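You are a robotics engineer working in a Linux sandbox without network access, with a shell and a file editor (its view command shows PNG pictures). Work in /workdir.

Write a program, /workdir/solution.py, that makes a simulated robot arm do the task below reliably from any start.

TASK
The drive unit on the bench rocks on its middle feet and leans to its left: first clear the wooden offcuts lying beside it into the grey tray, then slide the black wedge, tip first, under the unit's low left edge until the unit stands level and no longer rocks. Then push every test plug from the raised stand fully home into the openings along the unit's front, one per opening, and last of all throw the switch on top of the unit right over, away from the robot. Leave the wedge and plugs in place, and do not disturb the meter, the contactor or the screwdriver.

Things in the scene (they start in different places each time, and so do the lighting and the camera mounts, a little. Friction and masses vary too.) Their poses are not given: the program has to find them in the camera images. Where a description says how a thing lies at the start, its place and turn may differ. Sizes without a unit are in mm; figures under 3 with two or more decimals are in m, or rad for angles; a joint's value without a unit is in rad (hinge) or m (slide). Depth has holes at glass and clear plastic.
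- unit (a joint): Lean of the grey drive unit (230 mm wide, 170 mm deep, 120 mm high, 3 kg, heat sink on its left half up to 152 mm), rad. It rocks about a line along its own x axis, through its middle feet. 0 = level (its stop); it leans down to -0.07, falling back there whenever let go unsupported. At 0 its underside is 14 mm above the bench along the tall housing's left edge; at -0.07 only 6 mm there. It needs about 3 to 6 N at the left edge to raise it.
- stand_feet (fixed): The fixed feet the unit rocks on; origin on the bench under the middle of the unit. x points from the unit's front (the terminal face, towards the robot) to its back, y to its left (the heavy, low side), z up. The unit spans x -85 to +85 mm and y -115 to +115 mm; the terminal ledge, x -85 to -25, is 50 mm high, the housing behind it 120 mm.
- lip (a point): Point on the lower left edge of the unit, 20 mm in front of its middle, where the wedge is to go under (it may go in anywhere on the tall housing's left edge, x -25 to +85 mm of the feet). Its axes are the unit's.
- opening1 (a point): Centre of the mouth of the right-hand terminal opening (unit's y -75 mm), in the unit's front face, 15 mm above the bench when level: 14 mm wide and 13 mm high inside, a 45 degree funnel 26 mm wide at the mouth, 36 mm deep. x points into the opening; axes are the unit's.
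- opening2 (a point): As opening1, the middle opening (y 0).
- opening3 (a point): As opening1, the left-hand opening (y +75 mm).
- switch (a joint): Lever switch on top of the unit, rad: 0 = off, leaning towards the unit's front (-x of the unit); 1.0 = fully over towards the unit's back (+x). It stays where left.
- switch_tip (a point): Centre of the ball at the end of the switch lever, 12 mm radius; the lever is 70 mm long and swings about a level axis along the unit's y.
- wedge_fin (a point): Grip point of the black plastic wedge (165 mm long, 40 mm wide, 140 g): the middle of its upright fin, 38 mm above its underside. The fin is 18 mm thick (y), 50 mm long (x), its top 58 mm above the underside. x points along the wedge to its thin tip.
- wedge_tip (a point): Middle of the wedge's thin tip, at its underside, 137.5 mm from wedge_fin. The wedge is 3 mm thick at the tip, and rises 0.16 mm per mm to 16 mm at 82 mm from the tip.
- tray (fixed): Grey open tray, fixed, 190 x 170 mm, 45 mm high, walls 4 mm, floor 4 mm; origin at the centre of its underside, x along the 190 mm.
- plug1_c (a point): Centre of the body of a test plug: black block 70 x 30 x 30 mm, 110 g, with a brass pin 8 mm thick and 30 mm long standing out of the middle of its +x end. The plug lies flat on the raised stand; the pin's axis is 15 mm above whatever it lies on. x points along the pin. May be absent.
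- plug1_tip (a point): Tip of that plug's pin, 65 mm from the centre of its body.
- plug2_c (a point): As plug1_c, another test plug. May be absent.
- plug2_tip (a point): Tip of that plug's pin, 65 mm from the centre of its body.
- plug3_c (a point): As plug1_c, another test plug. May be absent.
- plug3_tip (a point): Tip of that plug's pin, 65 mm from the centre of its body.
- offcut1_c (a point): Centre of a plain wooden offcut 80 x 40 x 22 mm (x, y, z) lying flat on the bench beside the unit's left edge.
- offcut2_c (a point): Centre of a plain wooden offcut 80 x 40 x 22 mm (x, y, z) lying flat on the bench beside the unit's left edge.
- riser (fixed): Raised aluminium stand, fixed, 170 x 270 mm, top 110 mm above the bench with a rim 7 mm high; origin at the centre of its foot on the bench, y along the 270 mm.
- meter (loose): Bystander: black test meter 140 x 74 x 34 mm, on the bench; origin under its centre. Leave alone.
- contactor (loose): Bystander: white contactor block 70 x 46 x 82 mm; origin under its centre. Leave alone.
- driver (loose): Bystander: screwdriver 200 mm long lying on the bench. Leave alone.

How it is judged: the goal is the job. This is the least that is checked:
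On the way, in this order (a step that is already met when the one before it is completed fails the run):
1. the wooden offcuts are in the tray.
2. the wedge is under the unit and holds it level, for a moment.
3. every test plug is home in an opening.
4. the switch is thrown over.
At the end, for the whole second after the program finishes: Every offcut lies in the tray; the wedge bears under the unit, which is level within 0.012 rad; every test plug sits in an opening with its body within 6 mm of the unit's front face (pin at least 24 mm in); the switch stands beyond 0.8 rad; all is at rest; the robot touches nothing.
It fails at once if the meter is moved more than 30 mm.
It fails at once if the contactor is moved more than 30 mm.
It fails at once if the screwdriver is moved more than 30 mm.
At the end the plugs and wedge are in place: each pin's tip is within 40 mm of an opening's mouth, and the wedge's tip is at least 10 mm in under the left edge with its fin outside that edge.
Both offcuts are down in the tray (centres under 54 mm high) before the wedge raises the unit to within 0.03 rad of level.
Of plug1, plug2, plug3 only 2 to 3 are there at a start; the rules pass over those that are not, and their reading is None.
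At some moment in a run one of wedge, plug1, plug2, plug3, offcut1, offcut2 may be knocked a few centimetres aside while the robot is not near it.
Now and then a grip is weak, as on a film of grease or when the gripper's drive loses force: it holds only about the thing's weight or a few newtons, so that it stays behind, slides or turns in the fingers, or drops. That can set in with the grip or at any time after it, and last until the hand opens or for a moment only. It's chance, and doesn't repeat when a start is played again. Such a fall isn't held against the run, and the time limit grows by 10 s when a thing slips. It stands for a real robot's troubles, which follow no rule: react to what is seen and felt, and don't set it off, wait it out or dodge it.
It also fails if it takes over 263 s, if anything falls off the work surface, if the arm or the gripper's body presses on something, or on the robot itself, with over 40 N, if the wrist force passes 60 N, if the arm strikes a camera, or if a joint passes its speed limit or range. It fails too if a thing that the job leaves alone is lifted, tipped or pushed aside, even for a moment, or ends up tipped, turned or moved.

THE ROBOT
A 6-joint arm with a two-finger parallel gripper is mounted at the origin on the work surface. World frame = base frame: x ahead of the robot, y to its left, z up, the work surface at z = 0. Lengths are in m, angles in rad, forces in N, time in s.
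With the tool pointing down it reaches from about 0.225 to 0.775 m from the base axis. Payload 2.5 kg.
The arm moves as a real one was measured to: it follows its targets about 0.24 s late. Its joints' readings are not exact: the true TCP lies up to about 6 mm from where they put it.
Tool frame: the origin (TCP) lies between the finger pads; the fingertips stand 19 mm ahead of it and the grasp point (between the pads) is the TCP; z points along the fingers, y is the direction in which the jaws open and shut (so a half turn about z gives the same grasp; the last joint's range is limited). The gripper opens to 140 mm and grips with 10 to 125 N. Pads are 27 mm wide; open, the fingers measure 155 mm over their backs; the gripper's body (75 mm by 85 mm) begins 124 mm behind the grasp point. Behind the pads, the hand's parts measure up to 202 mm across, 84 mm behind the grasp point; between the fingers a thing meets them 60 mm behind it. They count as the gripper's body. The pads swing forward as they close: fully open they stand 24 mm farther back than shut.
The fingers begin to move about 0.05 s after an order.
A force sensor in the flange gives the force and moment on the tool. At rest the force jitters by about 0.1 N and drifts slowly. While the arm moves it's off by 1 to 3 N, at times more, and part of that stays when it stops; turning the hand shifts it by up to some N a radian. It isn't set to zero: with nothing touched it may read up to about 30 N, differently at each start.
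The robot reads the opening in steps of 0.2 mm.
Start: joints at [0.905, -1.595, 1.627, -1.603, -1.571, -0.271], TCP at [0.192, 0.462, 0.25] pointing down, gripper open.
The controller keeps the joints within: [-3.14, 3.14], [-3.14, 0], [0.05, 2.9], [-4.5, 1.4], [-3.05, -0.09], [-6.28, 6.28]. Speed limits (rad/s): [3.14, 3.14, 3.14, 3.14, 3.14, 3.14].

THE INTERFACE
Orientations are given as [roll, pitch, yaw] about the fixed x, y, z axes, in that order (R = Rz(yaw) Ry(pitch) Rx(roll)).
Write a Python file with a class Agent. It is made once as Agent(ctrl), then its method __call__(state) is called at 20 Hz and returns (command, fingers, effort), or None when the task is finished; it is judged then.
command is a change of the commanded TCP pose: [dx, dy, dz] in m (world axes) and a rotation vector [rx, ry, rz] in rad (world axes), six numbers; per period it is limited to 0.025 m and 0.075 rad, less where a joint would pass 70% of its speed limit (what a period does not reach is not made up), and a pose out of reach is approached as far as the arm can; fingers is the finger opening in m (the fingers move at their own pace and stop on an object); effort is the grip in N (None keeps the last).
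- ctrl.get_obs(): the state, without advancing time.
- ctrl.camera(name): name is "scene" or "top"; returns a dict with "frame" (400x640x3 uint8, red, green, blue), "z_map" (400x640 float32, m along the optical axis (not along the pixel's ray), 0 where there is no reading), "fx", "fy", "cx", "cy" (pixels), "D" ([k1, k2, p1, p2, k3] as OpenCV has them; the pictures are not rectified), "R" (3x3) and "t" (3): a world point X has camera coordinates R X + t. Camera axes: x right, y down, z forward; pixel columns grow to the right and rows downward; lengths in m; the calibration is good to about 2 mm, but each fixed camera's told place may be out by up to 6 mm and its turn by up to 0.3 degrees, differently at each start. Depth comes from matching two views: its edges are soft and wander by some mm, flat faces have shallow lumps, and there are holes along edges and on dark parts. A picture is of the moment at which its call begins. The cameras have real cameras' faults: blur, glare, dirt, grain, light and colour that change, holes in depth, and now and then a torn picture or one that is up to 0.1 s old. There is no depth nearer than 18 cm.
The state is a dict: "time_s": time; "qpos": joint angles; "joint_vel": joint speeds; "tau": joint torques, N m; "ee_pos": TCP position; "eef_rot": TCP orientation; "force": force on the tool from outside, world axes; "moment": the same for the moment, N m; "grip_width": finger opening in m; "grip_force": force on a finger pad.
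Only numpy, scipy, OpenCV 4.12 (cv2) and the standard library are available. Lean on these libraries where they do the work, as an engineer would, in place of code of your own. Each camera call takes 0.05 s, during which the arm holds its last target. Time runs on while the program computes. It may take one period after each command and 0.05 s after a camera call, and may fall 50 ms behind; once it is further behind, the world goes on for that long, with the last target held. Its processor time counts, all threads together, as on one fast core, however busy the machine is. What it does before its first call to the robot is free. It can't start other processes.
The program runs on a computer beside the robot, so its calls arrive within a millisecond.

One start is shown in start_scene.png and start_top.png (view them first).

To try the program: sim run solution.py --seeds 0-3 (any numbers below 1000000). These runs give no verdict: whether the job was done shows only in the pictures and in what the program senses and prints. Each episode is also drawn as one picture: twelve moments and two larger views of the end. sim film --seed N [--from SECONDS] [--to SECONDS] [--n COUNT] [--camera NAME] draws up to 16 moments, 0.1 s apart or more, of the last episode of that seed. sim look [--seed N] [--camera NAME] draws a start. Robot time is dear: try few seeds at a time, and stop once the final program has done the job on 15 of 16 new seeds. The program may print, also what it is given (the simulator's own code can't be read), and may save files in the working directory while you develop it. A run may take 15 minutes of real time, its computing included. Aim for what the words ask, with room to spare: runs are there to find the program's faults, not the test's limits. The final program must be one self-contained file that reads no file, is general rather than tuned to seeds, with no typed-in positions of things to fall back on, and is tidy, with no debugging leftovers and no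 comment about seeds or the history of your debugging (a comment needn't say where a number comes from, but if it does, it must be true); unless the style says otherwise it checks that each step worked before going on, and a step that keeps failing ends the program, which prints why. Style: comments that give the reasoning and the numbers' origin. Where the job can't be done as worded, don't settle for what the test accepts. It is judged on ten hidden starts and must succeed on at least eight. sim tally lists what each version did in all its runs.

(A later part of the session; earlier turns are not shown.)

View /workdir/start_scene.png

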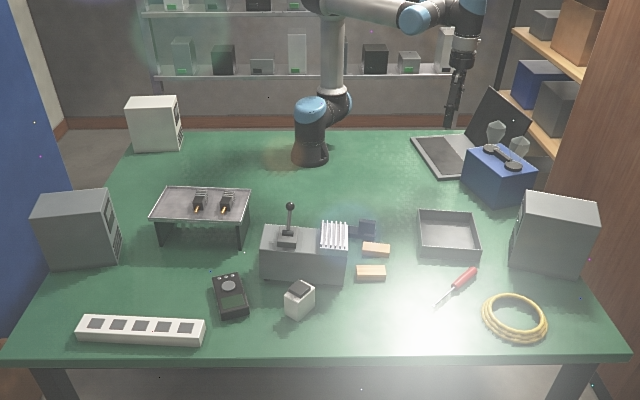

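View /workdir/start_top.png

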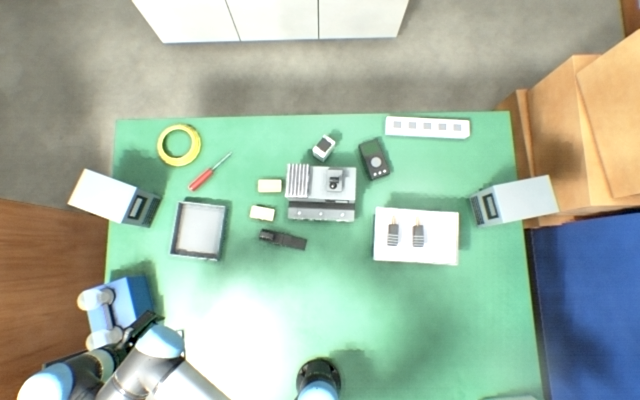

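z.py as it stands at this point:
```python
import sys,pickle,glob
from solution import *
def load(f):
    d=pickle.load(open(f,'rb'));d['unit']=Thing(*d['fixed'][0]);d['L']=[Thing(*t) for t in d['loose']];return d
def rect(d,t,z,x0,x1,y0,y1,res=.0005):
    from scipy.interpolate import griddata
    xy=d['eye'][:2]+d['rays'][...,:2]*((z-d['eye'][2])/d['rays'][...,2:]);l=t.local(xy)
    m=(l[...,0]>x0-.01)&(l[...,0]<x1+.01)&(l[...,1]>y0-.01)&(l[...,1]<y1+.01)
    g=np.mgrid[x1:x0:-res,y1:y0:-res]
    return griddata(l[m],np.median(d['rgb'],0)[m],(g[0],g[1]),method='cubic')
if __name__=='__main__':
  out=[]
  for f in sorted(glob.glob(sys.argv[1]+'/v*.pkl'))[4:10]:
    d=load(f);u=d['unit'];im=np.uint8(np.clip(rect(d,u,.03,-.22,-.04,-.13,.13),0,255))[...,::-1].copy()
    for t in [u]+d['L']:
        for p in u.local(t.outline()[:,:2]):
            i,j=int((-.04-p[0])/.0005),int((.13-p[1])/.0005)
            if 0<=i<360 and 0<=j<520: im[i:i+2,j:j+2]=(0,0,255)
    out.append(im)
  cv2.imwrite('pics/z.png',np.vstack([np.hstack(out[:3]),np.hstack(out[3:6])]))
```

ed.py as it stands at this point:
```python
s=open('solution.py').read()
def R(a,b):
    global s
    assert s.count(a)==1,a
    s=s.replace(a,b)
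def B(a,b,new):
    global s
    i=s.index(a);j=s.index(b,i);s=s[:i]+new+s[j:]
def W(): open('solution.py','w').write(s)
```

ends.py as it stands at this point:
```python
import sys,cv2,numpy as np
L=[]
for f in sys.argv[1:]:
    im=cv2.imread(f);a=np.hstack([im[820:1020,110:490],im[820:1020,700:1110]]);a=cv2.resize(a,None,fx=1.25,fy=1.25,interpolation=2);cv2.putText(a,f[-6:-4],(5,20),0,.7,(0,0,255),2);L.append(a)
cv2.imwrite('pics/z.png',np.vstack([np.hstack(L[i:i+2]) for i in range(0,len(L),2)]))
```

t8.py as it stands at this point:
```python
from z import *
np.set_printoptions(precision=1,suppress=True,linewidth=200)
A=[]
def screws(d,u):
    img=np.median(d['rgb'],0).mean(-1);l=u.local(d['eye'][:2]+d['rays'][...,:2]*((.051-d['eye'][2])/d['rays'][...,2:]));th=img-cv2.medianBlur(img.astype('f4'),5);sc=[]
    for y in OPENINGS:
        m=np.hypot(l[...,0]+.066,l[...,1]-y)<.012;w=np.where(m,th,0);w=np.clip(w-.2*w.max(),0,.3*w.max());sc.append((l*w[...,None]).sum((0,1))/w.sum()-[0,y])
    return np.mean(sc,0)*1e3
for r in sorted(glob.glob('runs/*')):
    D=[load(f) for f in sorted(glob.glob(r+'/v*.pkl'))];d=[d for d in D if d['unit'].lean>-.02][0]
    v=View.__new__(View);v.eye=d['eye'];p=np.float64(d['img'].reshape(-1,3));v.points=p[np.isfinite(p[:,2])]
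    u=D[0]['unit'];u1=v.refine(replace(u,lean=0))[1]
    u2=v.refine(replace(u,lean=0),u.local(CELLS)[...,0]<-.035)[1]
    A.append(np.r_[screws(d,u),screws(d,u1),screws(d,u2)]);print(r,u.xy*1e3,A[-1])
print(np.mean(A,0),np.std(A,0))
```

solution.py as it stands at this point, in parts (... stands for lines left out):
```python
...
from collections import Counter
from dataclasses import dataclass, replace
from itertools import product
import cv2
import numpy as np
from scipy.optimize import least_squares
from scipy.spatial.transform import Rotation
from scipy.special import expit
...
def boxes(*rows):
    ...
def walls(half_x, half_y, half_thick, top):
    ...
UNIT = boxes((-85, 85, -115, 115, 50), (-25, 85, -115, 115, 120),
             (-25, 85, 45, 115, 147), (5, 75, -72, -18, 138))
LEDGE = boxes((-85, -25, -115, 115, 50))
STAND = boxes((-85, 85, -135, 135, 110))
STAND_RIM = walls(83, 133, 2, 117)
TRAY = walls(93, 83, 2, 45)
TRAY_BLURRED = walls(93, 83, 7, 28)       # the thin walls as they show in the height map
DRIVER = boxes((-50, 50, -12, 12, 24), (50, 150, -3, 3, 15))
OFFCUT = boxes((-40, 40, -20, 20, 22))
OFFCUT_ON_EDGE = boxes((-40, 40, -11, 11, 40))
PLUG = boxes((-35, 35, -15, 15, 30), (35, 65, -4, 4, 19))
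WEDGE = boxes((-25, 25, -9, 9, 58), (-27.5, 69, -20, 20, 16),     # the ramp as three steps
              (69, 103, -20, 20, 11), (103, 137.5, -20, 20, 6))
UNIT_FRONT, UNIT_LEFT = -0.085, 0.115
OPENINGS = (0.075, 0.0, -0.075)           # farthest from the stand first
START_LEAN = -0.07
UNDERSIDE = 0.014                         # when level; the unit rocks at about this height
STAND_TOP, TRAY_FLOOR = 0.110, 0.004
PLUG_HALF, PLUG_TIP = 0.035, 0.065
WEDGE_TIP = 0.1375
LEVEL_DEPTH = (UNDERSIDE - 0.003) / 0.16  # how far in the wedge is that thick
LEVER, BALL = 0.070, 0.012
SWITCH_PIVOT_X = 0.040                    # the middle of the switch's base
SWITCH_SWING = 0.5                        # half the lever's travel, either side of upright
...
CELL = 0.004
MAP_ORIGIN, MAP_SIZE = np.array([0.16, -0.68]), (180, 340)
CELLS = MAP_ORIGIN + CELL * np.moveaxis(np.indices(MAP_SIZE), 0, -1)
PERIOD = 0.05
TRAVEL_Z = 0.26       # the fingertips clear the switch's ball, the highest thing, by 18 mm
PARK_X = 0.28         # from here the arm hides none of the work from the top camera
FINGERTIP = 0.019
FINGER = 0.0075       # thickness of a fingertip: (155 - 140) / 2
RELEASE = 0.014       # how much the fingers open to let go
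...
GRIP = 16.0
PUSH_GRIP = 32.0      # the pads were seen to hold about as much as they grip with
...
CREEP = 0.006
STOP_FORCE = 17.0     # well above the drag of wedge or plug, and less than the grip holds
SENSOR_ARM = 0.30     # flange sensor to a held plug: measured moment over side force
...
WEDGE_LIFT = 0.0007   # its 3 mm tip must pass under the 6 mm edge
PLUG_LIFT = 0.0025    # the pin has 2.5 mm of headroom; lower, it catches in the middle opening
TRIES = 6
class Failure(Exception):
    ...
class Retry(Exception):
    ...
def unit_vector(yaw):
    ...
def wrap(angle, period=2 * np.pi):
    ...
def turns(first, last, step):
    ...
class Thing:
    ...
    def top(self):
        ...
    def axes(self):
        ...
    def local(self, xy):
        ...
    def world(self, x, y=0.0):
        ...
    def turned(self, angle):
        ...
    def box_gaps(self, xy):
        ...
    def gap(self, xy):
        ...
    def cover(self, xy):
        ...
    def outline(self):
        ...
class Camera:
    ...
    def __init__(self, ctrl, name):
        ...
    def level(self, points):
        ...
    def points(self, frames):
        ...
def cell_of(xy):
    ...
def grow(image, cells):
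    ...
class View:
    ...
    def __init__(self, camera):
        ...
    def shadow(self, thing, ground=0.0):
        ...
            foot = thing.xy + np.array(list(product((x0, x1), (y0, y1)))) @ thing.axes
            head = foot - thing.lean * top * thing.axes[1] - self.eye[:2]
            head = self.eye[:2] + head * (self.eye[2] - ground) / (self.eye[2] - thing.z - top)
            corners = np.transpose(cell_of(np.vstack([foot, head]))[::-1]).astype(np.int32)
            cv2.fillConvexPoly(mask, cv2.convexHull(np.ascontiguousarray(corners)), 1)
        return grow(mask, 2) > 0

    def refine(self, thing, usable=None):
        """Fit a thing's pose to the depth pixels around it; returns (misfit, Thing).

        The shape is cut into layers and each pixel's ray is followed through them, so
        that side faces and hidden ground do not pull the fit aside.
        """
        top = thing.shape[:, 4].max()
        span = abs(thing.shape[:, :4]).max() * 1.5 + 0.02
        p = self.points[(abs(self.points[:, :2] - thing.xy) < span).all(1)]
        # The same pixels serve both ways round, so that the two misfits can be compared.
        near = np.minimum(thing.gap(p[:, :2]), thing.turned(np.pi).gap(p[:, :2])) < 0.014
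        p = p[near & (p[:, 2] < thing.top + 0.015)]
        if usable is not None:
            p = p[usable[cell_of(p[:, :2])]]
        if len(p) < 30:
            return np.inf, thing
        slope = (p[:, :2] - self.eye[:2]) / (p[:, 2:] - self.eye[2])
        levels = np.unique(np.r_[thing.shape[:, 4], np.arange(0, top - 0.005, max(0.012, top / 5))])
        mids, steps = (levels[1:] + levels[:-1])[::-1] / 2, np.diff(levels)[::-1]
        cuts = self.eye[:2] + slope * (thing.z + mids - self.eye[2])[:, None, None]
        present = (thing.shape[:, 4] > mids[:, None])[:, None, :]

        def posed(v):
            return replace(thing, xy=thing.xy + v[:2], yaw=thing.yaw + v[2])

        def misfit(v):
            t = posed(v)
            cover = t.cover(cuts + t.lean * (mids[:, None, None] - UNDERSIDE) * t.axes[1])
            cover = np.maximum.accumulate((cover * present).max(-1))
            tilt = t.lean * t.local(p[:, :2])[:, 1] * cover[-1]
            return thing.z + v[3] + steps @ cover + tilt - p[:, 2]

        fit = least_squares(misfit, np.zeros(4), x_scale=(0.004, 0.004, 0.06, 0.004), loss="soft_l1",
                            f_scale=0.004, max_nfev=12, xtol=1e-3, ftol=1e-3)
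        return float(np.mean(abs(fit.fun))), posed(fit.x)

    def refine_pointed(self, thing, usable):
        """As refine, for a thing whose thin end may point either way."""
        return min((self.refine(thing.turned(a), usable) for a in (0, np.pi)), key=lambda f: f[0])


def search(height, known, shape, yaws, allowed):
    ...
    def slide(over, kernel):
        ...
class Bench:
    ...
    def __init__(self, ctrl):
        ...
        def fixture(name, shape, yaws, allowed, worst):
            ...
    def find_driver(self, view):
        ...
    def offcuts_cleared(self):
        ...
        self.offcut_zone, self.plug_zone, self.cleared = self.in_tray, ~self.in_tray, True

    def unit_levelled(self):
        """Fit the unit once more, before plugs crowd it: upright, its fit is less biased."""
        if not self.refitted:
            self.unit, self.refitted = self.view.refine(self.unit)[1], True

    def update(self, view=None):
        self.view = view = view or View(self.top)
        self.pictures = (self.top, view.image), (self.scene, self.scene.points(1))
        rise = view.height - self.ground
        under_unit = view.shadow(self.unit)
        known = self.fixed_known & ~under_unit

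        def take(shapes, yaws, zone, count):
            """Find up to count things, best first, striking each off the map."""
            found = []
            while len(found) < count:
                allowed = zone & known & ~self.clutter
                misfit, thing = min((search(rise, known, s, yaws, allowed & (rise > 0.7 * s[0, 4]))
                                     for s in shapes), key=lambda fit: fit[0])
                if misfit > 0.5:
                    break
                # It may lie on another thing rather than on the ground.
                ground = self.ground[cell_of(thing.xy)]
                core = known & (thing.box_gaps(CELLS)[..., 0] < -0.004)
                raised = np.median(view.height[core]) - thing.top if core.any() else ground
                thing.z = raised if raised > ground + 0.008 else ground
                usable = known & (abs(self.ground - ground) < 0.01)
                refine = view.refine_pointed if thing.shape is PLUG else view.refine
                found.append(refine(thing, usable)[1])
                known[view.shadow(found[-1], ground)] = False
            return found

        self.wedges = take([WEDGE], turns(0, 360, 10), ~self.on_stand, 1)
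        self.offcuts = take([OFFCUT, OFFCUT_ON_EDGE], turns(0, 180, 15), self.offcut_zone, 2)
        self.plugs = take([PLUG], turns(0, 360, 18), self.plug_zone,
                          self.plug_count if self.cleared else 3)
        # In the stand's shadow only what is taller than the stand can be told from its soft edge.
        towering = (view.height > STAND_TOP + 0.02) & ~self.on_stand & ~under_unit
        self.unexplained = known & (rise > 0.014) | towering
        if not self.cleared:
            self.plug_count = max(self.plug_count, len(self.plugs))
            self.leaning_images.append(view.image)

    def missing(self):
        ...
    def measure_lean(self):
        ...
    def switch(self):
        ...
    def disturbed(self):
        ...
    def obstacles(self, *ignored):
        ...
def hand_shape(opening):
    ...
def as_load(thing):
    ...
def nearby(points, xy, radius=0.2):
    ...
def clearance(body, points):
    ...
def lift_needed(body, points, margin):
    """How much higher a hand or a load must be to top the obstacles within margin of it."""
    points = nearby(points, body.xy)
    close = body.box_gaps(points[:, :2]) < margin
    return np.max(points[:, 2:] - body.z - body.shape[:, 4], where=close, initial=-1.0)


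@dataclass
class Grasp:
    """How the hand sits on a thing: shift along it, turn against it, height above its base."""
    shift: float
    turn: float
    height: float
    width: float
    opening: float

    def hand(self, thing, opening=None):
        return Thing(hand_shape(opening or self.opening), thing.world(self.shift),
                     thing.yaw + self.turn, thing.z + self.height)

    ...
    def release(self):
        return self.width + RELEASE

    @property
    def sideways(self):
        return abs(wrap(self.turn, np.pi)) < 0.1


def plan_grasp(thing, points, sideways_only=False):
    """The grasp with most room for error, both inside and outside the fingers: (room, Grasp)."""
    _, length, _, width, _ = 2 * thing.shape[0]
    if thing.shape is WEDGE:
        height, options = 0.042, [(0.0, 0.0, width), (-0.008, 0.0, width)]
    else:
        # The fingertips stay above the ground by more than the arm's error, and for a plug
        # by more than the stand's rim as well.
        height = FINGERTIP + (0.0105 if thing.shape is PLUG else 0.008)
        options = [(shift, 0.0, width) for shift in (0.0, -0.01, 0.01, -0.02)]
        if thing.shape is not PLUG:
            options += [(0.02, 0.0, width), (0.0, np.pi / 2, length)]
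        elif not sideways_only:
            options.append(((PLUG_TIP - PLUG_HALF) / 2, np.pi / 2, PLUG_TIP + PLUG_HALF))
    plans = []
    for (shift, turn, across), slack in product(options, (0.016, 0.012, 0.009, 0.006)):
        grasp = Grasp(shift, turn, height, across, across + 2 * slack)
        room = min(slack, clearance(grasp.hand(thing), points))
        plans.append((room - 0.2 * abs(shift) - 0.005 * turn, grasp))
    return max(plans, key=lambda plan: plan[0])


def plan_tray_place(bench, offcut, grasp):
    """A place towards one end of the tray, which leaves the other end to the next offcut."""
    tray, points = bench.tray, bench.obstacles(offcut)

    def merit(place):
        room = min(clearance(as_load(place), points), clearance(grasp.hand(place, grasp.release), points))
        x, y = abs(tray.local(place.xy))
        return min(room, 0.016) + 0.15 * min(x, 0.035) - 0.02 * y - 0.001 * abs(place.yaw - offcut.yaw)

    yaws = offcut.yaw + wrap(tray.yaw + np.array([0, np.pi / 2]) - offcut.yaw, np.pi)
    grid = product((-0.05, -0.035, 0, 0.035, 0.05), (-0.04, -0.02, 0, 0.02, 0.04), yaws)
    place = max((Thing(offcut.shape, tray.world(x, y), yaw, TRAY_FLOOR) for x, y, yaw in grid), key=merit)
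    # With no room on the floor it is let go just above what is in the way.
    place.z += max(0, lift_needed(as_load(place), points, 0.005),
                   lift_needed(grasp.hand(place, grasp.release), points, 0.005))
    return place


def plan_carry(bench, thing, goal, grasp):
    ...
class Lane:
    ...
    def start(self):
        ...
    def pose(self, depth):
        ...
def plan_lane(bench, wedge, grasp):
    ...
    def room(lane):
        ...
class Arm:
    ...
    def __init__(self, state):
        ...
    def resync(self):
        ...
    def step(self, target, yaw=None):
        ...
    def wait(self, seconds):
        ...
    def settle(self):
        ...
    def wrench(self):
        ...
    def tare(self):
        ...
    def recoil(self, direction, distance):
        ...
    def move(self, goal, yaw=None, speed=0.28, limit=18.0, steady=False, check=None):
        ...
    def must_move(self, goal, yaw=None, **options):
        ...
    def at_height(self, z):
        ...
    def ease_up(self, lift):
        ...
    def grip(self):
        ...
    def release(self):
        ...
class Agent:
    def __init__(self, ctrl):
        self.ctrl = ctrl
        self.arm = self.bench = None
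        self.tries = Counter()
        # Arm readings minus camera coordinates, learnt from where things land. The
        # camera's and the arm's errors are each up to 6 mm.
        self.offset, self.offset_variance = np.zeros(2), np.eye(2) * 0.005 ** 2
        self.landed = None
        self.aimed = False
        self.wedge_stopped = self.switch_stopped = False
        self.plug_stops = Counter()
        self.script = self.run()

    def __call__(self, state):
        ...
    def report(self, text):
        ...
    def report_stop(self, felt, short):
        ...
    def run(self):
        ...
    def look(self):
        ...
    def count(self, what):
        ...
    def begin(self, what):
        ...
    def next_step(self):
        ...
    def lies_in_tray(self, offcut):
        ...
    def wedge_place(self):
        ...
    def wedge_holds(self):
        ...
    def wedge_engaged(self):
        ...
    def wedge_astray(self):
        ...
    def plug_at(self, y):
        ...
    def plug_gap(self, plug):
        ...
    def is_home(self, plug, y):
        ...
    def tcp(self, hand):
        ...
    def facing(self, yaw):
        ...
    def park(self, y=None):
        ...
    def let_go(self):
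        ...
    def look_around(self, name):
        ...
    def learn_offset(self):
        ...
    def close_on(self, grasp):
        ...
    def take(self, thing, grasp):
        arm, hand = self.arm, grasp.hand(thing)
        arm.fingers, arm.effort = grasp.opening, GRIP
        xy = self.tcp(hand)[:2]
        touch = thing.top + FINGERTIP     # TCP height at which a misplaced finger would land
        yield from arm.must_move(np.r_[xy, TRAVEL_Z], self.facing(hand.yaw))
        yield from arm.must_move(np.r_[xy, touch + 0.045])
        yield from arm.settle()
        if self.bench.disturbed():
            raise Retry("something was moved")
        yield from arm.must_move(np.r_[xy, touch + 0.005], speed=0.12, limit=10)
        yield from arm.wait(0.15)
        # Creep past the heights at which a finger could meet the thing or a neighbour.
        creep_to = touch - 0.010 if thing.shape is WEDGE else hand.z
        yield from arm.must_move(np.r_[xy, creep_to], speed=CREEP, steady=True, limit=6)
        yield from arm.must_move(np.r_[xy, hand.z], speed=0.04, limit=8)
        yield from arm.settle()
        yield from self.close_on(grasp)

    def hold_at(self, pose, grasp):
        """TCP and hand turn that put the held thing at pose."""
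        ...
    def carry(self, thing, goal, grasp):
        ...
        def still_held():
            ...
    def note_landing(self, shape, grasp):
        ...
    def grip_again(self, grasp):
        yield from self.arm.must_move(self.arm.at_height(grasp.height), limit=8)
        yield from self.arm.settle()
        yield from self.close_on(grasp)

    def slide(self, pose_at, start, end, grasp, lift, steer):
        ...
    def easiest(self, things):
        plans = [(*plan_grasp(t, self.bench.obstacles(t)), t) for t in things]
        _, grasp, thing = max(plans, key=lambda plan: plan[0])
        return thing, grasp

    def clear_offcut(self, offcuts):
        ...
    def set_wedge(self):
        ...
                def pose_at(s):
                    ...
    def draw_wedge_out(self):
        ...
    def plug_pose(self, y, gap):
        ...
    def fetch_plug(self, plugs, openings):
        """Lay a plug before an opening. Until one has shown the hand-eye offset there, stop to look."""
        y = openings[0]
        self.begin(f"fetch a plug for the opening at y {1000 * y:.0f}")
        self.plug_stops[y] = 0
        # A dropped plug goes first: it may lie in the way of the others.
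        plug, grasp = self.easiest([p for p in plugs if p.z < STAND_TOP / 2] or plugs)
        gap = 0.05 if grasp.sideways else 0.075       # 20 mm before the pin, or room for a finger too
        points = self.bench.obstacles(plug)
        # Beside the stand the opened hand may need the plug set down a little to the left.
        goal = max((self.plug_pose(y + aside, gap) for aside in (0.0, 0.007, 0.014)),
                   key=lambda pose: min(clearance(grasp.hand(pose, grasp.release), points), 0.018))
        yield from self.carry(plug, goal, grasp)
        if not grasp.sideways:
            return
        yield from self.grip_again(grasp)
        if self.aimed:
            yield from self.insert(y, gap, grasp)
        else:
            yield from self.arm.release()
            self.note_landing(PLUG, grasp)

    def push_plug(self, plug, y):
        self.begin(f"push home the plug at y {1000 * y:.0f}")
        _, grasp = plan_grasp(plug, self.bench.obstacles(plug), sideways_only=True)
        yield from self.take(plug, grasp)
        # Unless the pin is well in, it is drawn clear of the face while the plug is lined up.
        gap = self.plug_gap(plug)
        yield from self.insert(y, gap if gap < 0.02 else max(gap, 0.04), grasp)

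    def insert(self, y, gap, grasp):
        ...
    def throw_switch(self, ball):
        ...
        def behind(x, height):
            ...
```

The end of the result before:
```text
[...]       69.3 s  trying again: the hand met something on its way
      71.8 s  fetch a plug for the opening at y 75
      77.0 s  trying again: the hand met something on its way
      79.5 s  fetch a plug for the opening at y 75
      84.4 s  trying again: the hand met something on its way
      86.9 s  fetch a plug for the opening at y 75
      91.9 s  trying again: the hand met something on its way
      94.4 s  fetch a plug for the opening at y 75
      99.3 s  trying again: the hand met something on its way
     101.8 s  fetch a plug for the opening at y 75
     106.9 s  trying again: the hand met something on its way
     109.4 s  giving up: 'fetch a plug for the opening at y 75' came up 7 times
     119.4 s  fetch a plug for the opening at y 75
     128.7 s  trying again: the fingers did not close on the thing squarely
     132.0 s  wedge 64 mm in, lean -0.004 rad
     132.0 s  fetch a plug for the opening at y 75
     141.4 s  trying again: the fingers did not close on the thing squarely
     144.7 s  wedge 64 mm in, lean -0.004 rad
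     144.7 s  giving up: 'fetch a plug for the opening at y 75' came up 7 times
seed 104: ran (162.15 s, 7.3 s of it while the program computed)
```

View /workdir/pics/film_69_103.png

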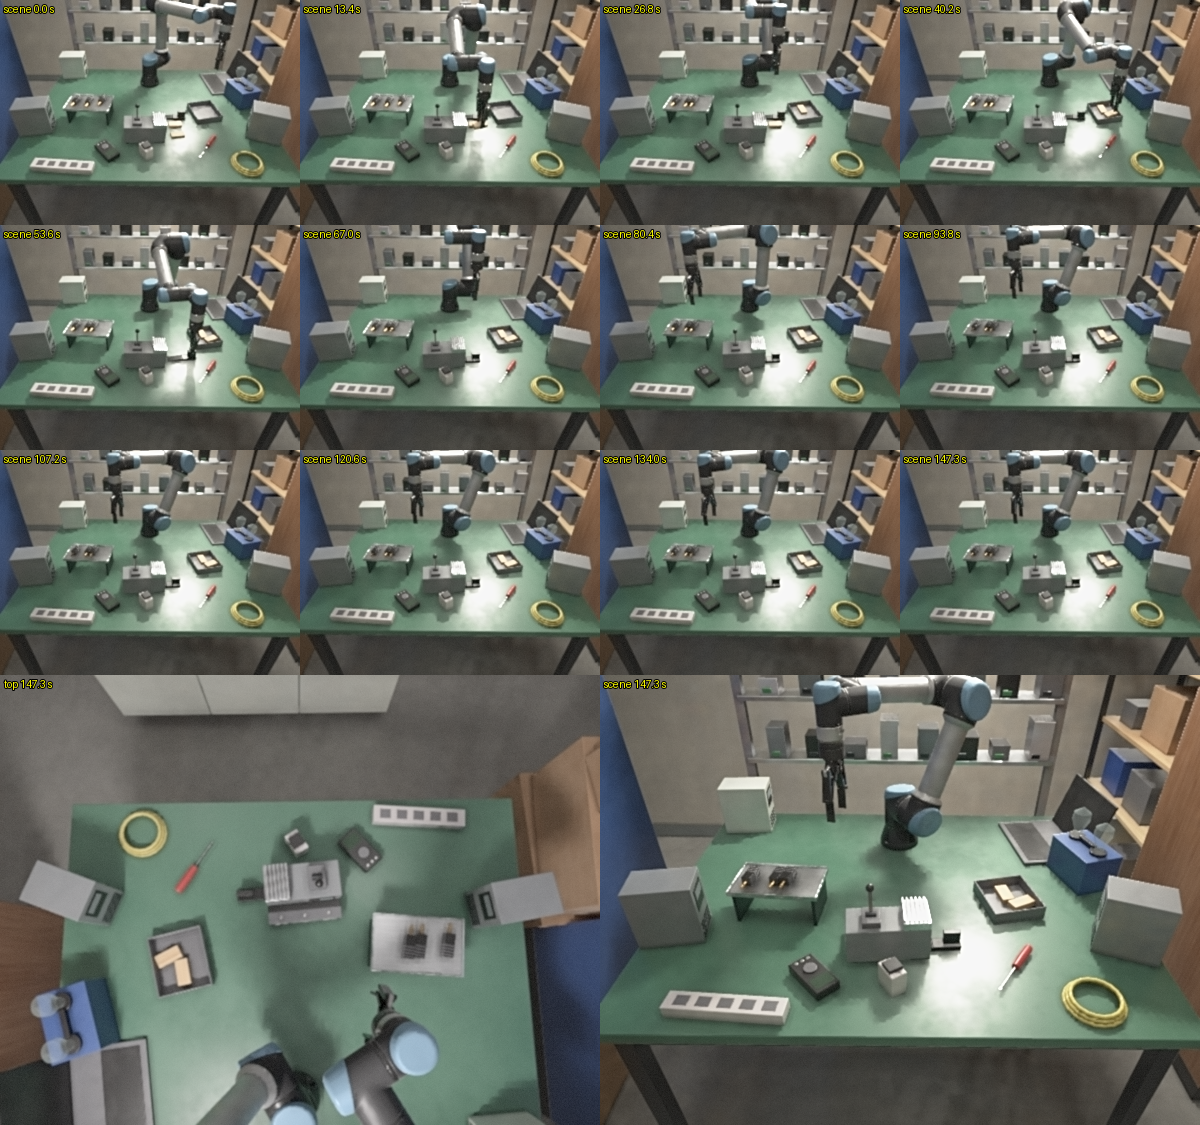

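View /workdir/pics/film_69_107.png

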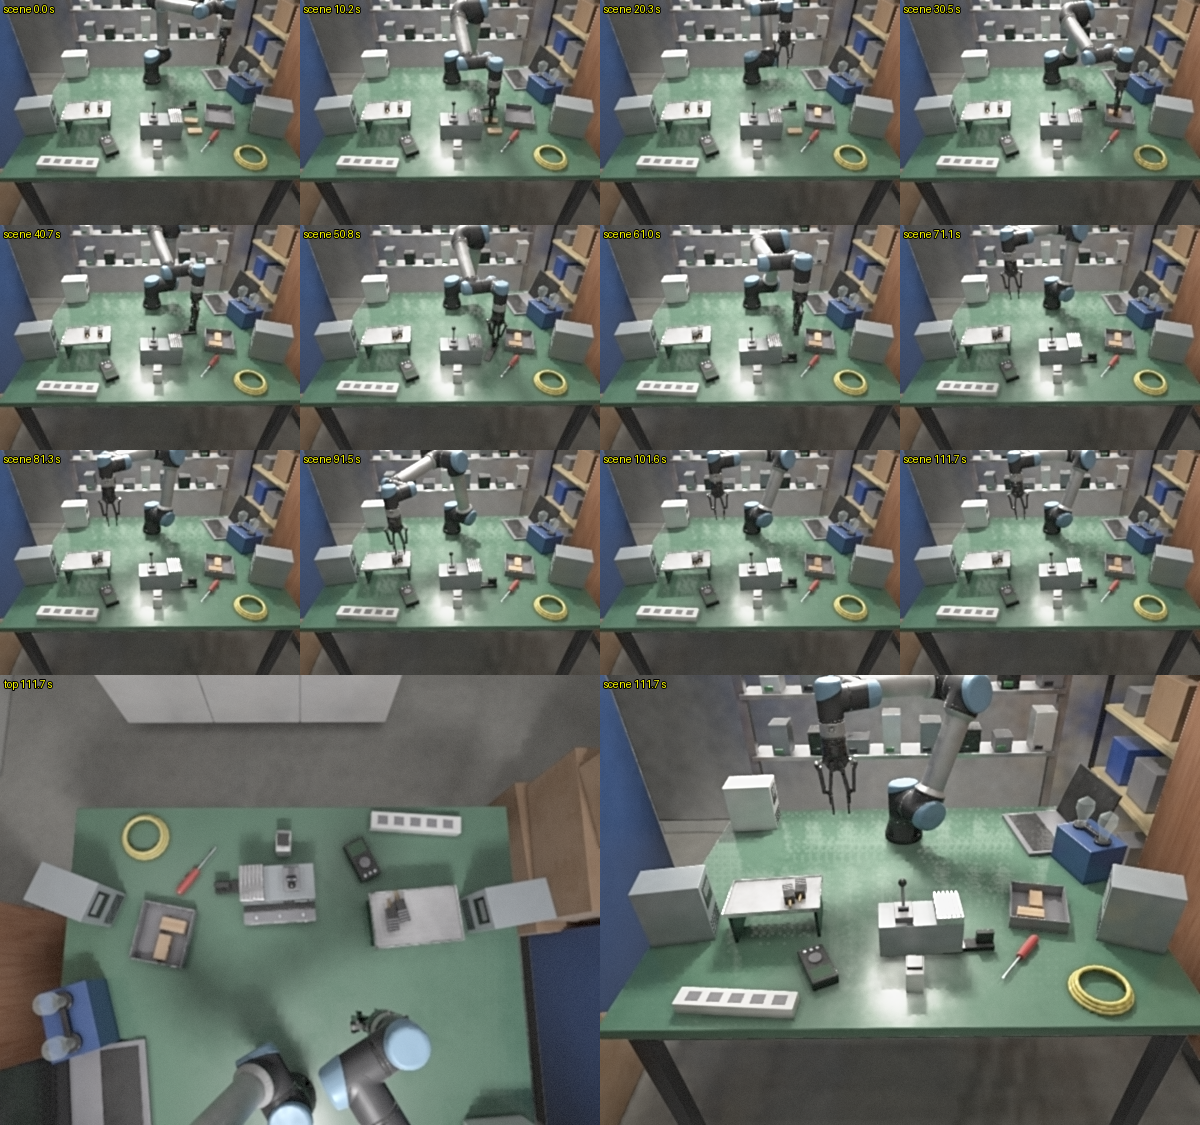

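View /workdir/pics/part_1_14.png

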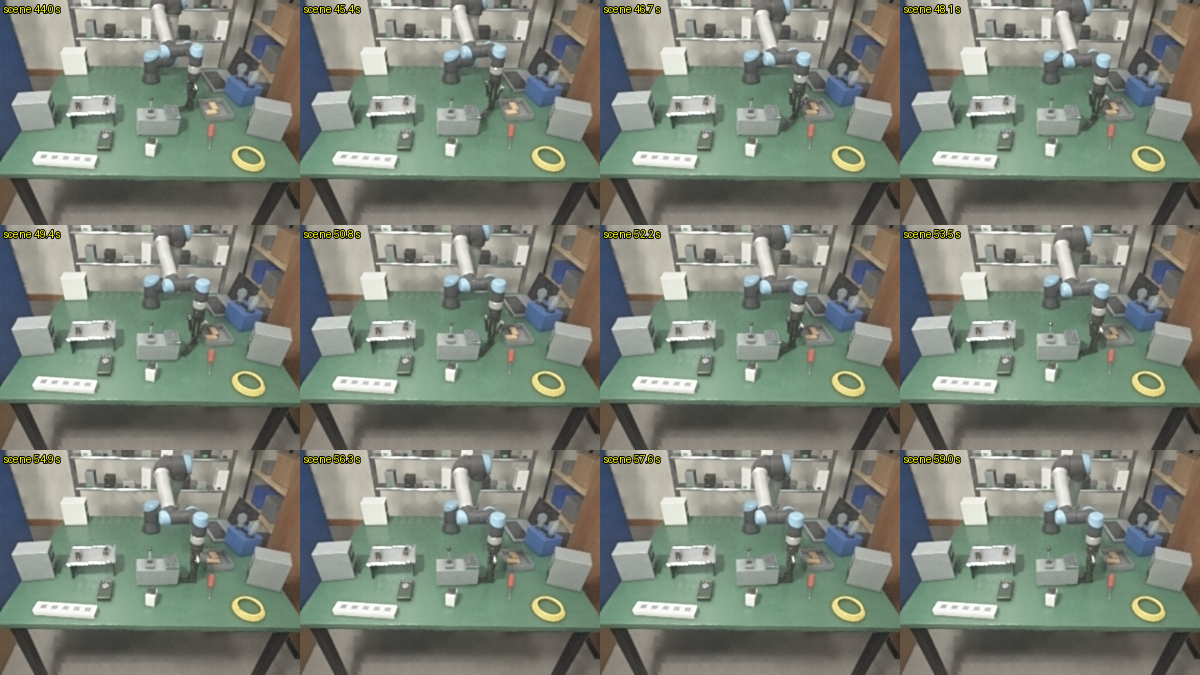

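```bash
cd /workdir; cat solution.py patch.py > dev_cap.py; cat >> dev_cap.py <<'E'

_C=Agent
class Agent(_C):
    def fetch_plug(s,plugs,op):
        for i in range(3):
            yield from s.arm.wait(.1); s.bench.update()
        raise Failure('captured')
E
sim run dev_cap.py --seeds 102-103 | grep "runs\|ran"; sim run dev_cap.py --seeds 107 | grep "runs\|ran"
cat > t10.py <<'E'
from z import *
from scipy.interpolate import griddata
def show(d,things):
    s=Thing(*d['fixed'][1]);res=.0006
    a=np.uint8(np.clip(rect(d,s,.14,-.1,.1,-.15,.15,res),0,255))[...,::-1].copy()
    xy=d['eye'][:2]+d['rays'][...,:2]*((.14-d['eye'][2])/d['rays'][...,2:]);l=s.local(xy);m=(abs(l)<.17).all(-1)&np.isfinite(d['img'][...,2])
    g=np.mgrid[.1:-.1:-res,.15:-.15:-res];h=griddata(l[m],d['img'][...,2][m],(g[0],g[1]));b=cv2.applyColorMap(np.uint8(np.clip((np.nan_to_num(h)-.105)/.045,0,1)*255),cv2.COLORMAP_TURBO)
    for t in things:
        for p in s.local(t.outline()[:,:2]):
            i,j=int((.1-p[0])/res),int((.15-p[1])/res)
            if 0<=i<a.shape[0] and 0<=j<a.shape[1]: a[i:i+2,j:j+2]=(0,0,255);b[i:i+2,j:j+2]=255
    return a,b
if __name__=='__main__':
    R=[]
    for r in sorted(glob.glob('runs/*'))[-3:]:
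        d=load(sorted(glob.glob(r+'/v*.pkl'))[-1]);R.append(np.vstack(show(d,d['L'])))
    cv2.imwrite('pics/z.png',np.hstack(R))
E
python3 t10.py; sim film --seed 102 --n 1 >/dev/null
```

View /workdir/pics/z.png

View /workdir/pics/film_69_102.png

```text
seed 102: ran (65.86 s, 5.71 s of it while the program computed)
    runs/226789575_21575
seed 103: ran (74.15 s, 8.25 s of it while the program computed)
    runs/226789576_21576
seed 107: ran (68.38 s, 5.98 s of it while the program computed)
    runs/226851294_27488
```

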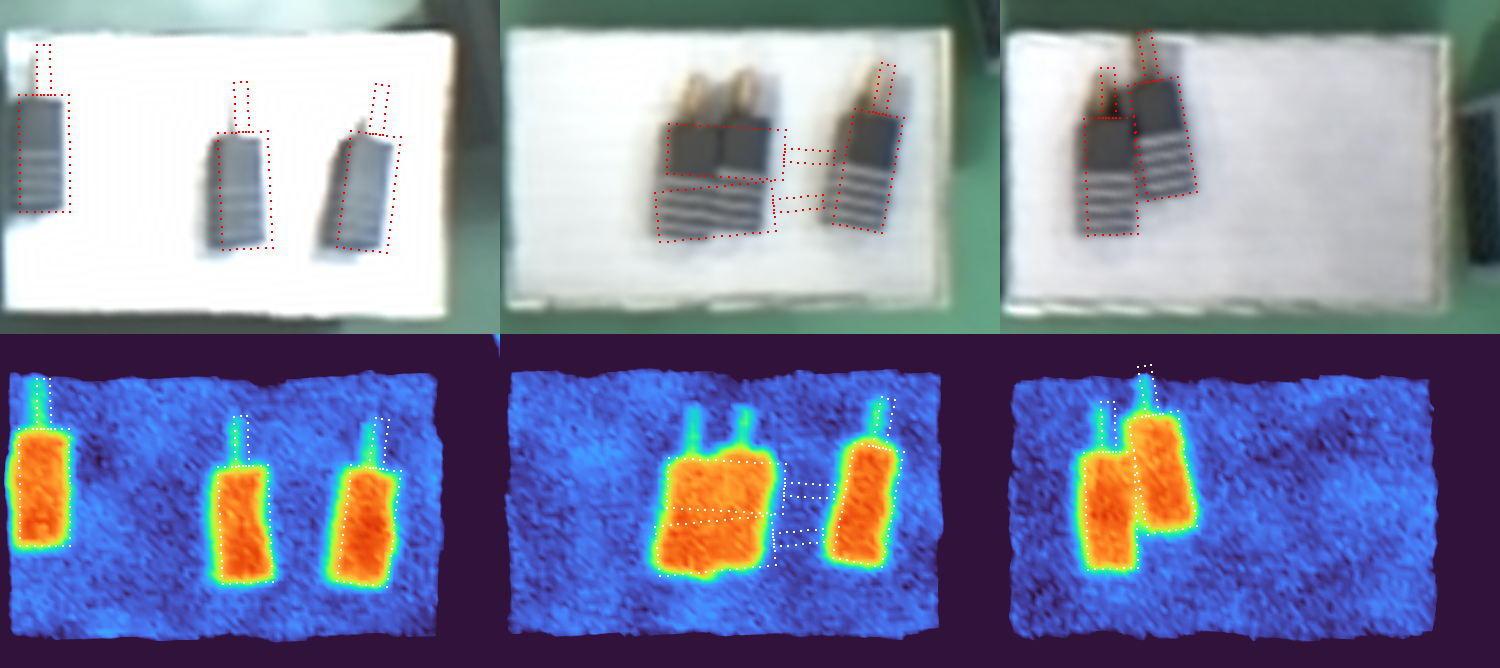

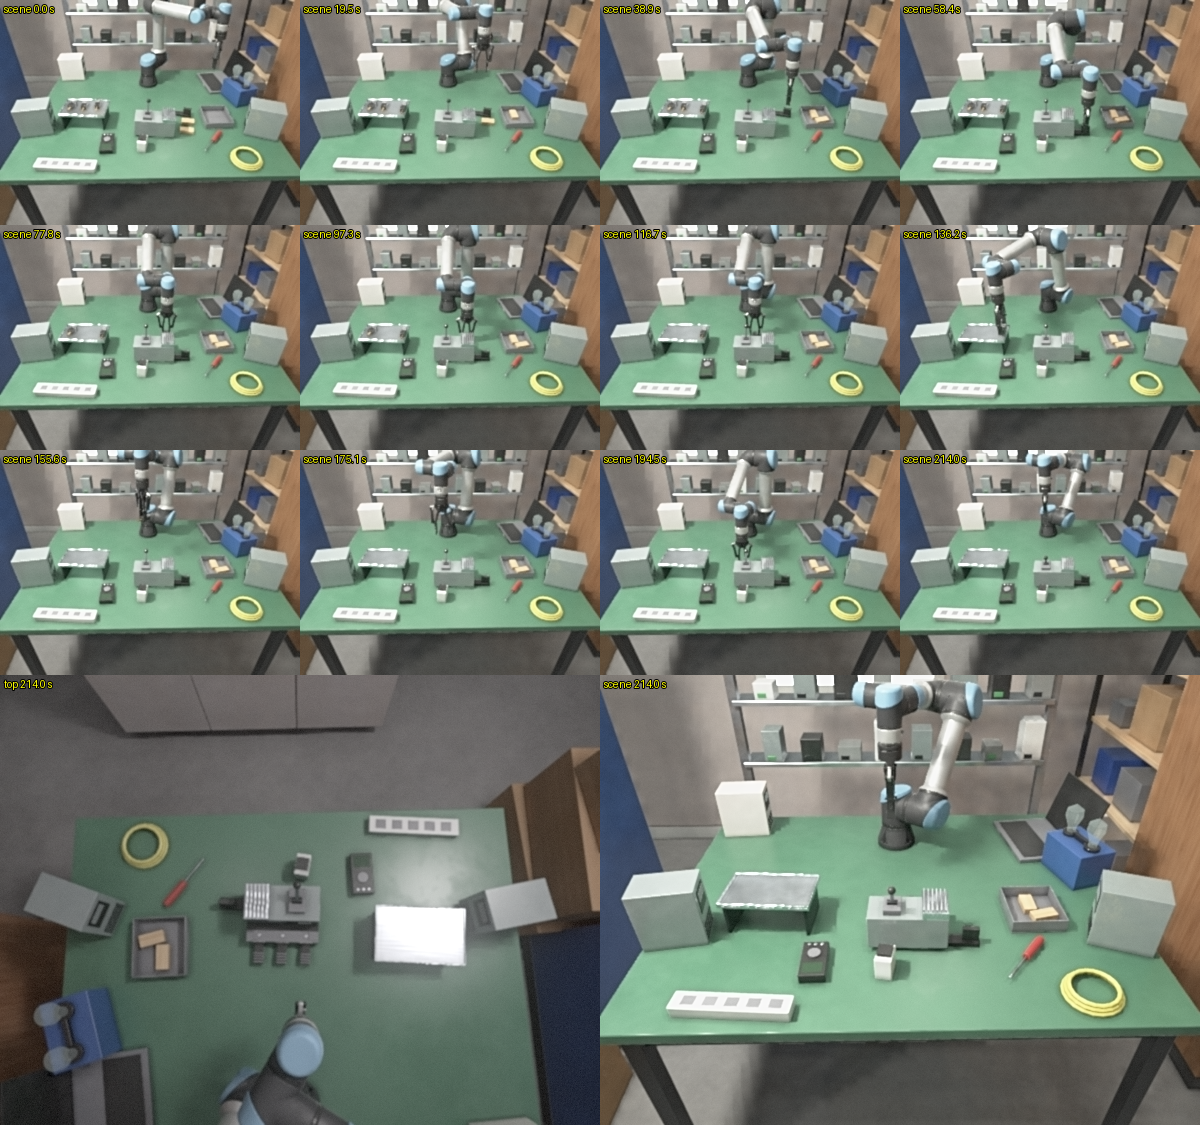

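```bash
cd /workdir; cp solution.py sol_v1.py; python3 - <<'E'
from ed import *
B("    def refine(self, thing","    def refine_pointed",'''    def fit(self, things, p):
        """Fit the poses of like things together to the pixels p; returns (misfit, Things).

        The shape is cut into layers and each pixel's ray is followed through them, so
        that side faces and hidden ground do not pull the fit aside.
        """
        first = things[0]
        tops = first.shape[:, 4]
        levels = np.unique(np.r_[tops, np.arange(0, tops.max() - 0.005, max(0.012, tops.max() / 5))])
        mids, steps = (levels[1:] + levels[:-1])[::-1] / 2, np.diff(levels)[::-1]
        slope = (p[:, :2] - self.eye[:2]) / (p[:, 2:] - self.eye[2])
        cuts = self.eye[:2] + slope * (first.z + mids - self.eye[2])[:, None, None]
        cuts += first.lean * (mids[:, None, None] - UNDERSIDE) * first.axes[1]
        present = (tops > mids[:, None])[:, None, :]

        def posed(v):
            moves = v[1:].reshape(-1, 3)
            return [replace(t, xy=t.xy + m[:2], yaw=t.yaw + m[2]) for t, m in zip(things, moves)]

        def misfit(v):
            cover = sum((t.cover(cuts) * present).max(-1) for t in posed(v))
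            cover = np.maximum.accumulate(np.minimum(cover, 1))
            tilt = first.lean * first.local(p[:, :2])[:, 1] * cover[-1]
            return first.z + v[0] + steps @ cover + tilt - p[:, 2]

        scale = [0.004] + [0.004, 0.004, 0.06] * len(things)       # ground height, then each pose
        best = least_squares(misfit, np.zeros(len(scale)), x_scale=scale, loss="soft_l1",
                             f_scale=0.004, max_nfev=12, xtol=1e-3, ftol=1e-3)
        return float(np.mean(abs(best.fun))), posed(best.x)

    def refine(self, thing, usable=None):
        """Fit one thing to the pixels around it; returns (misfit, Thing)."""
        span = abs(thing.shape[:, :4]).max() * 1.5 + 0.02
        p = self.points[(abs(self.points[:, :2] - thing.xy) < span).all(1)]
        # The same pixels serve both ways round, so that the two misfits can be compared.
        near = np.minimum(thing.gap(p[:, :2]), thing.turned(np.pi).gap(p[:, :2])) < 0.014
        p = p[near & (p[:, 2] < thing.top + 0.015)]
        if usable is not None:
            p = p[usable[cell_of(p[:, :2])]]
        if len(p) < 30:
            return np.inf, thing
        misfit, (thing,) = self.fit([thing], p)
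        return misfit, thing

    def untangle(self, guess, count, blob, usable):
        """Fit count touching things to a blob of cells, which one by one are easily misread.

        Besides the one-by-one guess, they are tried lying side by side at every turn.
        """
        first = guess[0]
        p = self.points[(usable & (grow(np.uint8(blob), 9) > 0))[cell_of(self.points[:, :2])]]
        offsets = 2 * first.shape[0, 3] * (np.arange(count) - (count - 1) / 2)
        starts = [guess] if len(guess) == count else []
        for yaw in turns(0, 360 if first.shape is PLUG else 180, 30):
            middle = replace(first, xy=CELLS[blob].mean(0), yaw=yaw)
            starts.append([replace(middle, xy=middle.world(0, y)) for y in offsets])
        return min((self.fit(start, p) for start in starts), key=lambda fit: fit[0])[1]

''')
B("    def update(self","        if not self.cleared:",'''    def find(self, shapes, yaws, zone, count, known):
        """Find up to count work pieces, best match first, and strike them out of known."""
        view, rise, unclaimed = self.view, self.view.height - self.ground, known.copy()
        zone = zone & ~self.clutter
        found = []
        while len(found) < count:
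            misfit, thing = min((search(rise, known, s, yaws, zone & known & (rise > 0.7 * s[0, 4]))
                                 for s in shapes), key=lambda fit: fit[0])
            if misfit > 0.5:
                break
            # It may lie on another thing rather than on the ground.
            ground = self.ground[cell_of(thing.xy)]
            core = known & (thing.box_gaps(CELLS)[..., 0] < -0.004)
            raised = np.median(view.height[core]) - thing.top if core.any() else ground
            thing.z = raised if raised > ground + 0.008 else ground
            refine = view.refine_pointed if thing.shape is PLUG else view.refine
            found.append(refine(thing, known & (abs(self.ground - ground) < 0.01))[1])
            known &= ~view.shadow(found[-1], ground)

        # A blob with the area of several pieces is pieces that a knock has pushed together.
        _, length, _, width, top = shapes[0][0] * (2, 2, 2, 2, 1)
        labels = cv2.connectedComponents(np.uint8(zone & unclaimed & (rise > 0.6 * top)))[1]
        for label in {labels[cell_of(t.xy)] for t in found} - {0}:
            blob = labels == label
            group = [t for t in found if blob[cell_of(t.xy)]]
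            rest = [t for t in found if t not in group]
            pieces = min(round(blob.sum() * CELL ** 2 / (length + CELL) / (width + CELL)), count - len(rest))
            if pieces > 1:
                ground = self.ground[cell_of(group[0].xy)]
                usable = unclaimed & (abs(self.ground - ground) < 0.01)
                for thing in rest:
                    usable &= thing.gap(CELLS) > 0.008
                found = rest + view.untangle(group, pieces, blob, usable)
        known[:] = unclaimed
        for thing in found:
            known &= ~view.shadow(thing, self.ground[cell_of(thing.xy)])
        return found

    def update(self, view=None):
        self.view = view = view or View(self.top)
        self.pictures = (self.top, view.image), (self.scene, self.scene.points(1))
        under_unit = view.shadow(self.unit)
        known = self.fixed_known & ~under_unit
        self.wedges = self.find([WEDGE], turns(0, 360, 10), ~self.on_stand, 1, known)
        self.offcuts = self.find([OFFCUT, OFFCUT_ON_EDGE], turns(0, 180, 15), self.offcut_zone, 2, known)
        self.plugs = self.find([PLUG], turns(0, 360, 18), self.plug_zone,
                               self.plug_count if self.cleared else 3, known)
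        # In the stand's shadow only what is taller than a plug on it is surely something else.
        towering = (view.height > STAND_TOP + 0.045) & ~self.on_stand & ~under_unit
        self.unexplained = known & (view.height - self.ground > 0.014) | towering
''')
R('''"""How the hand sits on a thing: shift along it, turn against it, height above its base."""
    shift: float
''','''"""How the hand sits on a thing: shifted along and across it, turned, at a height above its base."""
    along: float
    across: float
''')
R("thing.world(self.shift),","thing.world(self.along, self.across),")
B("def plan_grasp","def plan_tray_place",'''def plan_grasp(thing, points, failed, sideways_only=False):
    """The grasp with most room for error, inside and outside the fingers: (merit, Grasp).

    A block that lies against a neighbour is taken by its ends, on the side away from it.
    Hand poses that have failed before are marked down, so that a retry differs.
    """
    _, length, _, width, _ = 2 * thing.shape[0]
    # Heights of the fingertips above the thing's base. They exceed the arm's error; on a
    # plug they top the stand's rim as well, and from the end also the pin (19 mm).
    if thing.shape is WEDGE:
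        shifts, side_tips, end_tips = (0.0, -0.008), 0.023, None
    elif thing.shape is PLUG:
        shifts, side_tips, end_tips = (0.0, -0.01, 0.01, -0.02), 0.0105, 0.022
    else:
        shifts, side_tips, end_tips = (0.0, -0.01, 0.01, -0.02, 0.02), 0.008, 0.008
    options = [(along, 0.0, 0.0, FINGERTIP + side_tips, width) for along in shifts]
    if end_tips and not sideways_only:
        # The pads stand 24 mm back when open to 140, and about as the square of that between.
        height = FINGERTIP + end_tips - 0.024 * (length / 0.14) ** 2
        options += [(0.0, across, np.pi / 2, height, length) for across in (0.0, -0.011, 0.011)]
    plans = []
    for option, slack in product(options, (0.016, 0.012, 0.009, 0.006)):
        grasp = Grasp(*option, option[-1] + 2 * slack)
        hand = grasp.hand(thing)
        repeats = sum(np.linalg.norm(hand.xy - old.xy) < 0.006 and abs(wrap(hand.yaw - old.yaw, np.pi)) < 0.3
                      for old in failed)
        drawback = 0.2 * (abs(grasp.along) + abs(grasp.across)) + 0.002 * grasp.turn + 0.006 * repeats
        plans.append((min(slack, clearance(hand, points)) - drawback, grasp))
    return max(plans, key=lambda plan: plan[0])


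''')
R("plan_grasp(t, self.bench.obstacles(t))","plan_grasp(t, self.bench.obstacles(t), self.failed_grasps)")
R("plan_grasp(plug, self.bench.obstacles(plug), sideways","plan_grasp(plug, self.bench.obstacles(plug), self.failed_grasps, sideways")
R("        self.landed = None\n        self.aimed","        self.failed_grasps = []\n        self.landed = None\n        self.aimed")
R('''            raise Retry("something was moved")
''','''            raise Retry("something was moved")
        self.failed_grasps.append(hand)           # until the fingers have closed on it
''')
R('''        yield from self.close_on(grasp)

    def hold_at''','''        yield from self.close_on(grasp)
        self.failed_grasps.pop()

    def hold_at''')
R("gap = 0.05 if grasp.sideways else 0.075       # 20 mm before the pin, or room for a finger too","gap = 0.05 if grasp.sideways else 0.06        # the pin's tip 20 or 30 mm before the face")
W()
E
cat > t11.py <<'E'
from t10 import *
import time,solution
class FC:
    def __init__(s,d): s.d=d;s.centre=d['eye']
    def points(s,n): return np.float64(s.d['img'])
def bench(r):
    fs=sorted(glob.glob(r+'/v*.pkl'));cam=FC(load(fs[0]));solution.Camera=lambda c,n:cam
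    return Bench(None),cam,fs
if __name__=='__main__':
  R=[]
  for r in sorted(glob.glob('runs/*'))[-3:]:
    b,cam,fs=bench(r);b.offcuts_cleared()
    for f in fs[-4:]:
        cam.d=load(f);t=time.process_time();b.update();G=[plan_grasp(p,b.obstacles(p),[]) for p in b.plugs]
        print(r,'%.1f'%(time.process_time()-t),[(p.xy.round(3),round(wrap(p.yaw),2),round(p.z,3),round(g[0]*1e3,1),g[1].along,g[1].across,round(g[1].turn,1)) for p,g in zip(b.plugs,G)].__repr__().replace('np.float64','').replace('array',''))
    H=[replace(h,shape=h.shape[:1]) for h in [g[1].hand(p) for p,g in zip(b.plugs,G)]]
    a=show(cam.d,b.plugs);R.append(np.vstack([a[0],show(cam.d,H)[1]]))
  cv2.imwrite('pics/z.png',np.hstack(R))
E
OMP_NUM_THREADS=1 python3 t11.py
```

View /workdir/pics/z.png

```text
runs/226789575_21575 0.8 [(([ 0.524, -0.273]), (-0.04), (0.11), 16.0, 0.0, 0.0, 0.0), (([ 0.496, -0.392]), (-0.03), (0.11), 16.0, 0.0, 0.0, 0.0), (([ 0.489, -0.466]), (-0.19), (0.11), 16.0, 0.0, 0.0, 0.0)]
runs/226789575_21575 1.0 [(([ 0.525, -0.274]), (-0.04), (0.11), 16.0, 0.0, 0.0, 0.0), (([ 0.496, -0.392]), (-0.03), (0.11), 16.0, 0.0, 0.0, 0.0), (([ 0.489, -0.466]), (-0.2), (0.11), 16.0, 0.0, 0.0, 0.0)]
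runs/226789575_21575 0.8 [(([ 0.525, -0.274]), (-0.03), (0.11), 16.0, 0.0, 0.0, 0.0), (([ 0.495, -0.392]), (-0.01), (0.11), 16.0, 0.0, 0.0, 0.0), (([ 0.489, -0.466]), (-0.19), (0.11), 16.0, 0.0, 0.0, 0.0)]
runs/226789575_21575 1.1 [(([ 0.525, -0.273]), (-0.05), (0.11), 16.0, 0.0, 0.0, 0.0), (([ 0.496, -0.392]), (-0.02), (0.11), 16.0, 0.0, 0.0, 0.0), (([ 0.49 , -0.466]), (-0.18), (0.11), 16.0, 0.0, 0.0, 0.0)]
runs/226789576_21576 2.5 [(([ 0.445, -0.441]), (-0.26), (0.11), 16.0, 0.0, 0.0, 0.0), (([ 0.449, -0.367]), (-0.21), (0.11), (6.0), 0.0, -0.011, 1.6), (([ 0.448, -0.336]), (-0.2), (0.11), (6.1), 0.0, 0.011, 1.6)]
runs/226789576_21576 2.4 [(([ 0.445, -0.441]), (-0.26), (0.11), 16.0, 0.0, 0.0, 0.0), (([ 0.449, -0.367]), (-0.21), (0.11), (6.4), 0.0, -0.011, 1.6), (([ 0.448, -0.336]), (-0.19), (0.11), (6.5), 0.0, 0.011, 1.6)]
runs/226789576_21576 2.4 [(([ 0.445, -0.441]), (-0.28), (0.11), 16.0, 0.0, 0.0, 0.0), (([ 0.449, -0.366]), (-0.2), (0.11), (5.7), 0.0, -0.011, 1.6), (([ 0.447, -0.336]), (-0.18), (0.11), (5.8), 0.0, 0.011, 1.6)]
runs/226789576_21576 2.5 [(([ 0.446, -0.441]), (-0.27), (0.11), 16.0, 0.0, 0.0, 0.0), (([ 0.449, -0.366]), (-0.21), (0.11), (6.1), 0.0, -0.011, 1.6), (([ 0.447, -0.335]), (-0.2), (0.11), (6.2), 0.0, 0.011, 1.6)]
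runs/226851294_27488 2.0 [(([ 0.564, -0.334]), (0.25), (0.11), (8.3), 0.0, -0.011, 1.6), (([ 0.538, -0.303]), (0.13), (0.11), (5.9), 0.0, 0.011, 1.6)]
runs/226851294_27488 1.9 [(([ 0.563, -0.333]), (0.26), (0.11), (7.4), 0.0, -0.011, 1.6), (([ 0.538, -0.303]), (0.12), (0.11), (4.7), 0.0, 0.011, 1.6)]
runs/226851294_27488 1.8 [(([ 0.563, -0.333]), (0.27), (0.11), (7.7), 0.0, -0.011, 1.6), (([ 0.538, -0.303]), (0.13), (0.11), (5.1), 0.0, 0.011, 1.6)]
runs/226851294_27488 1.8 [(([ 0.563, -0.333]), (0.27), (0.11), (7.2), 0.0, -0.011, 1.6), (([ 0.538, -0.304]), (0.13), (0.11), (4.5), 0.0, 0.011, 1.6)]
```

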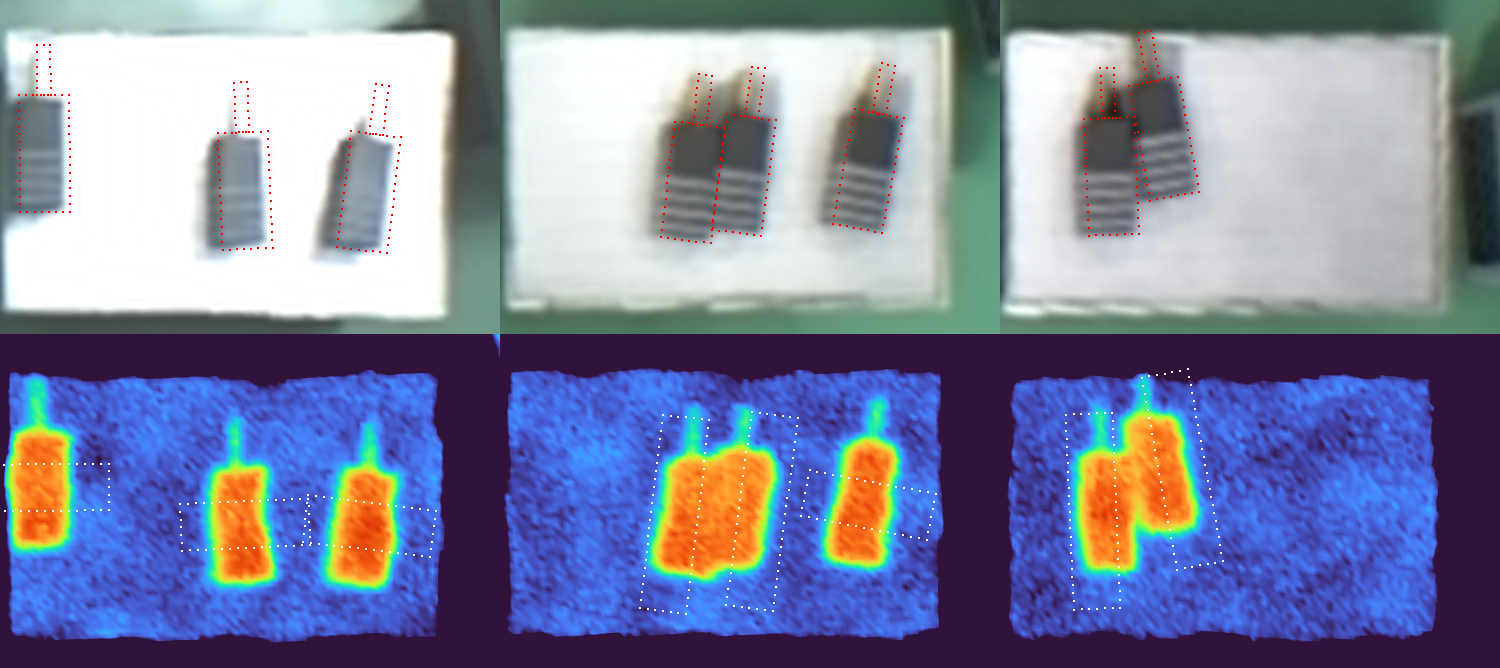

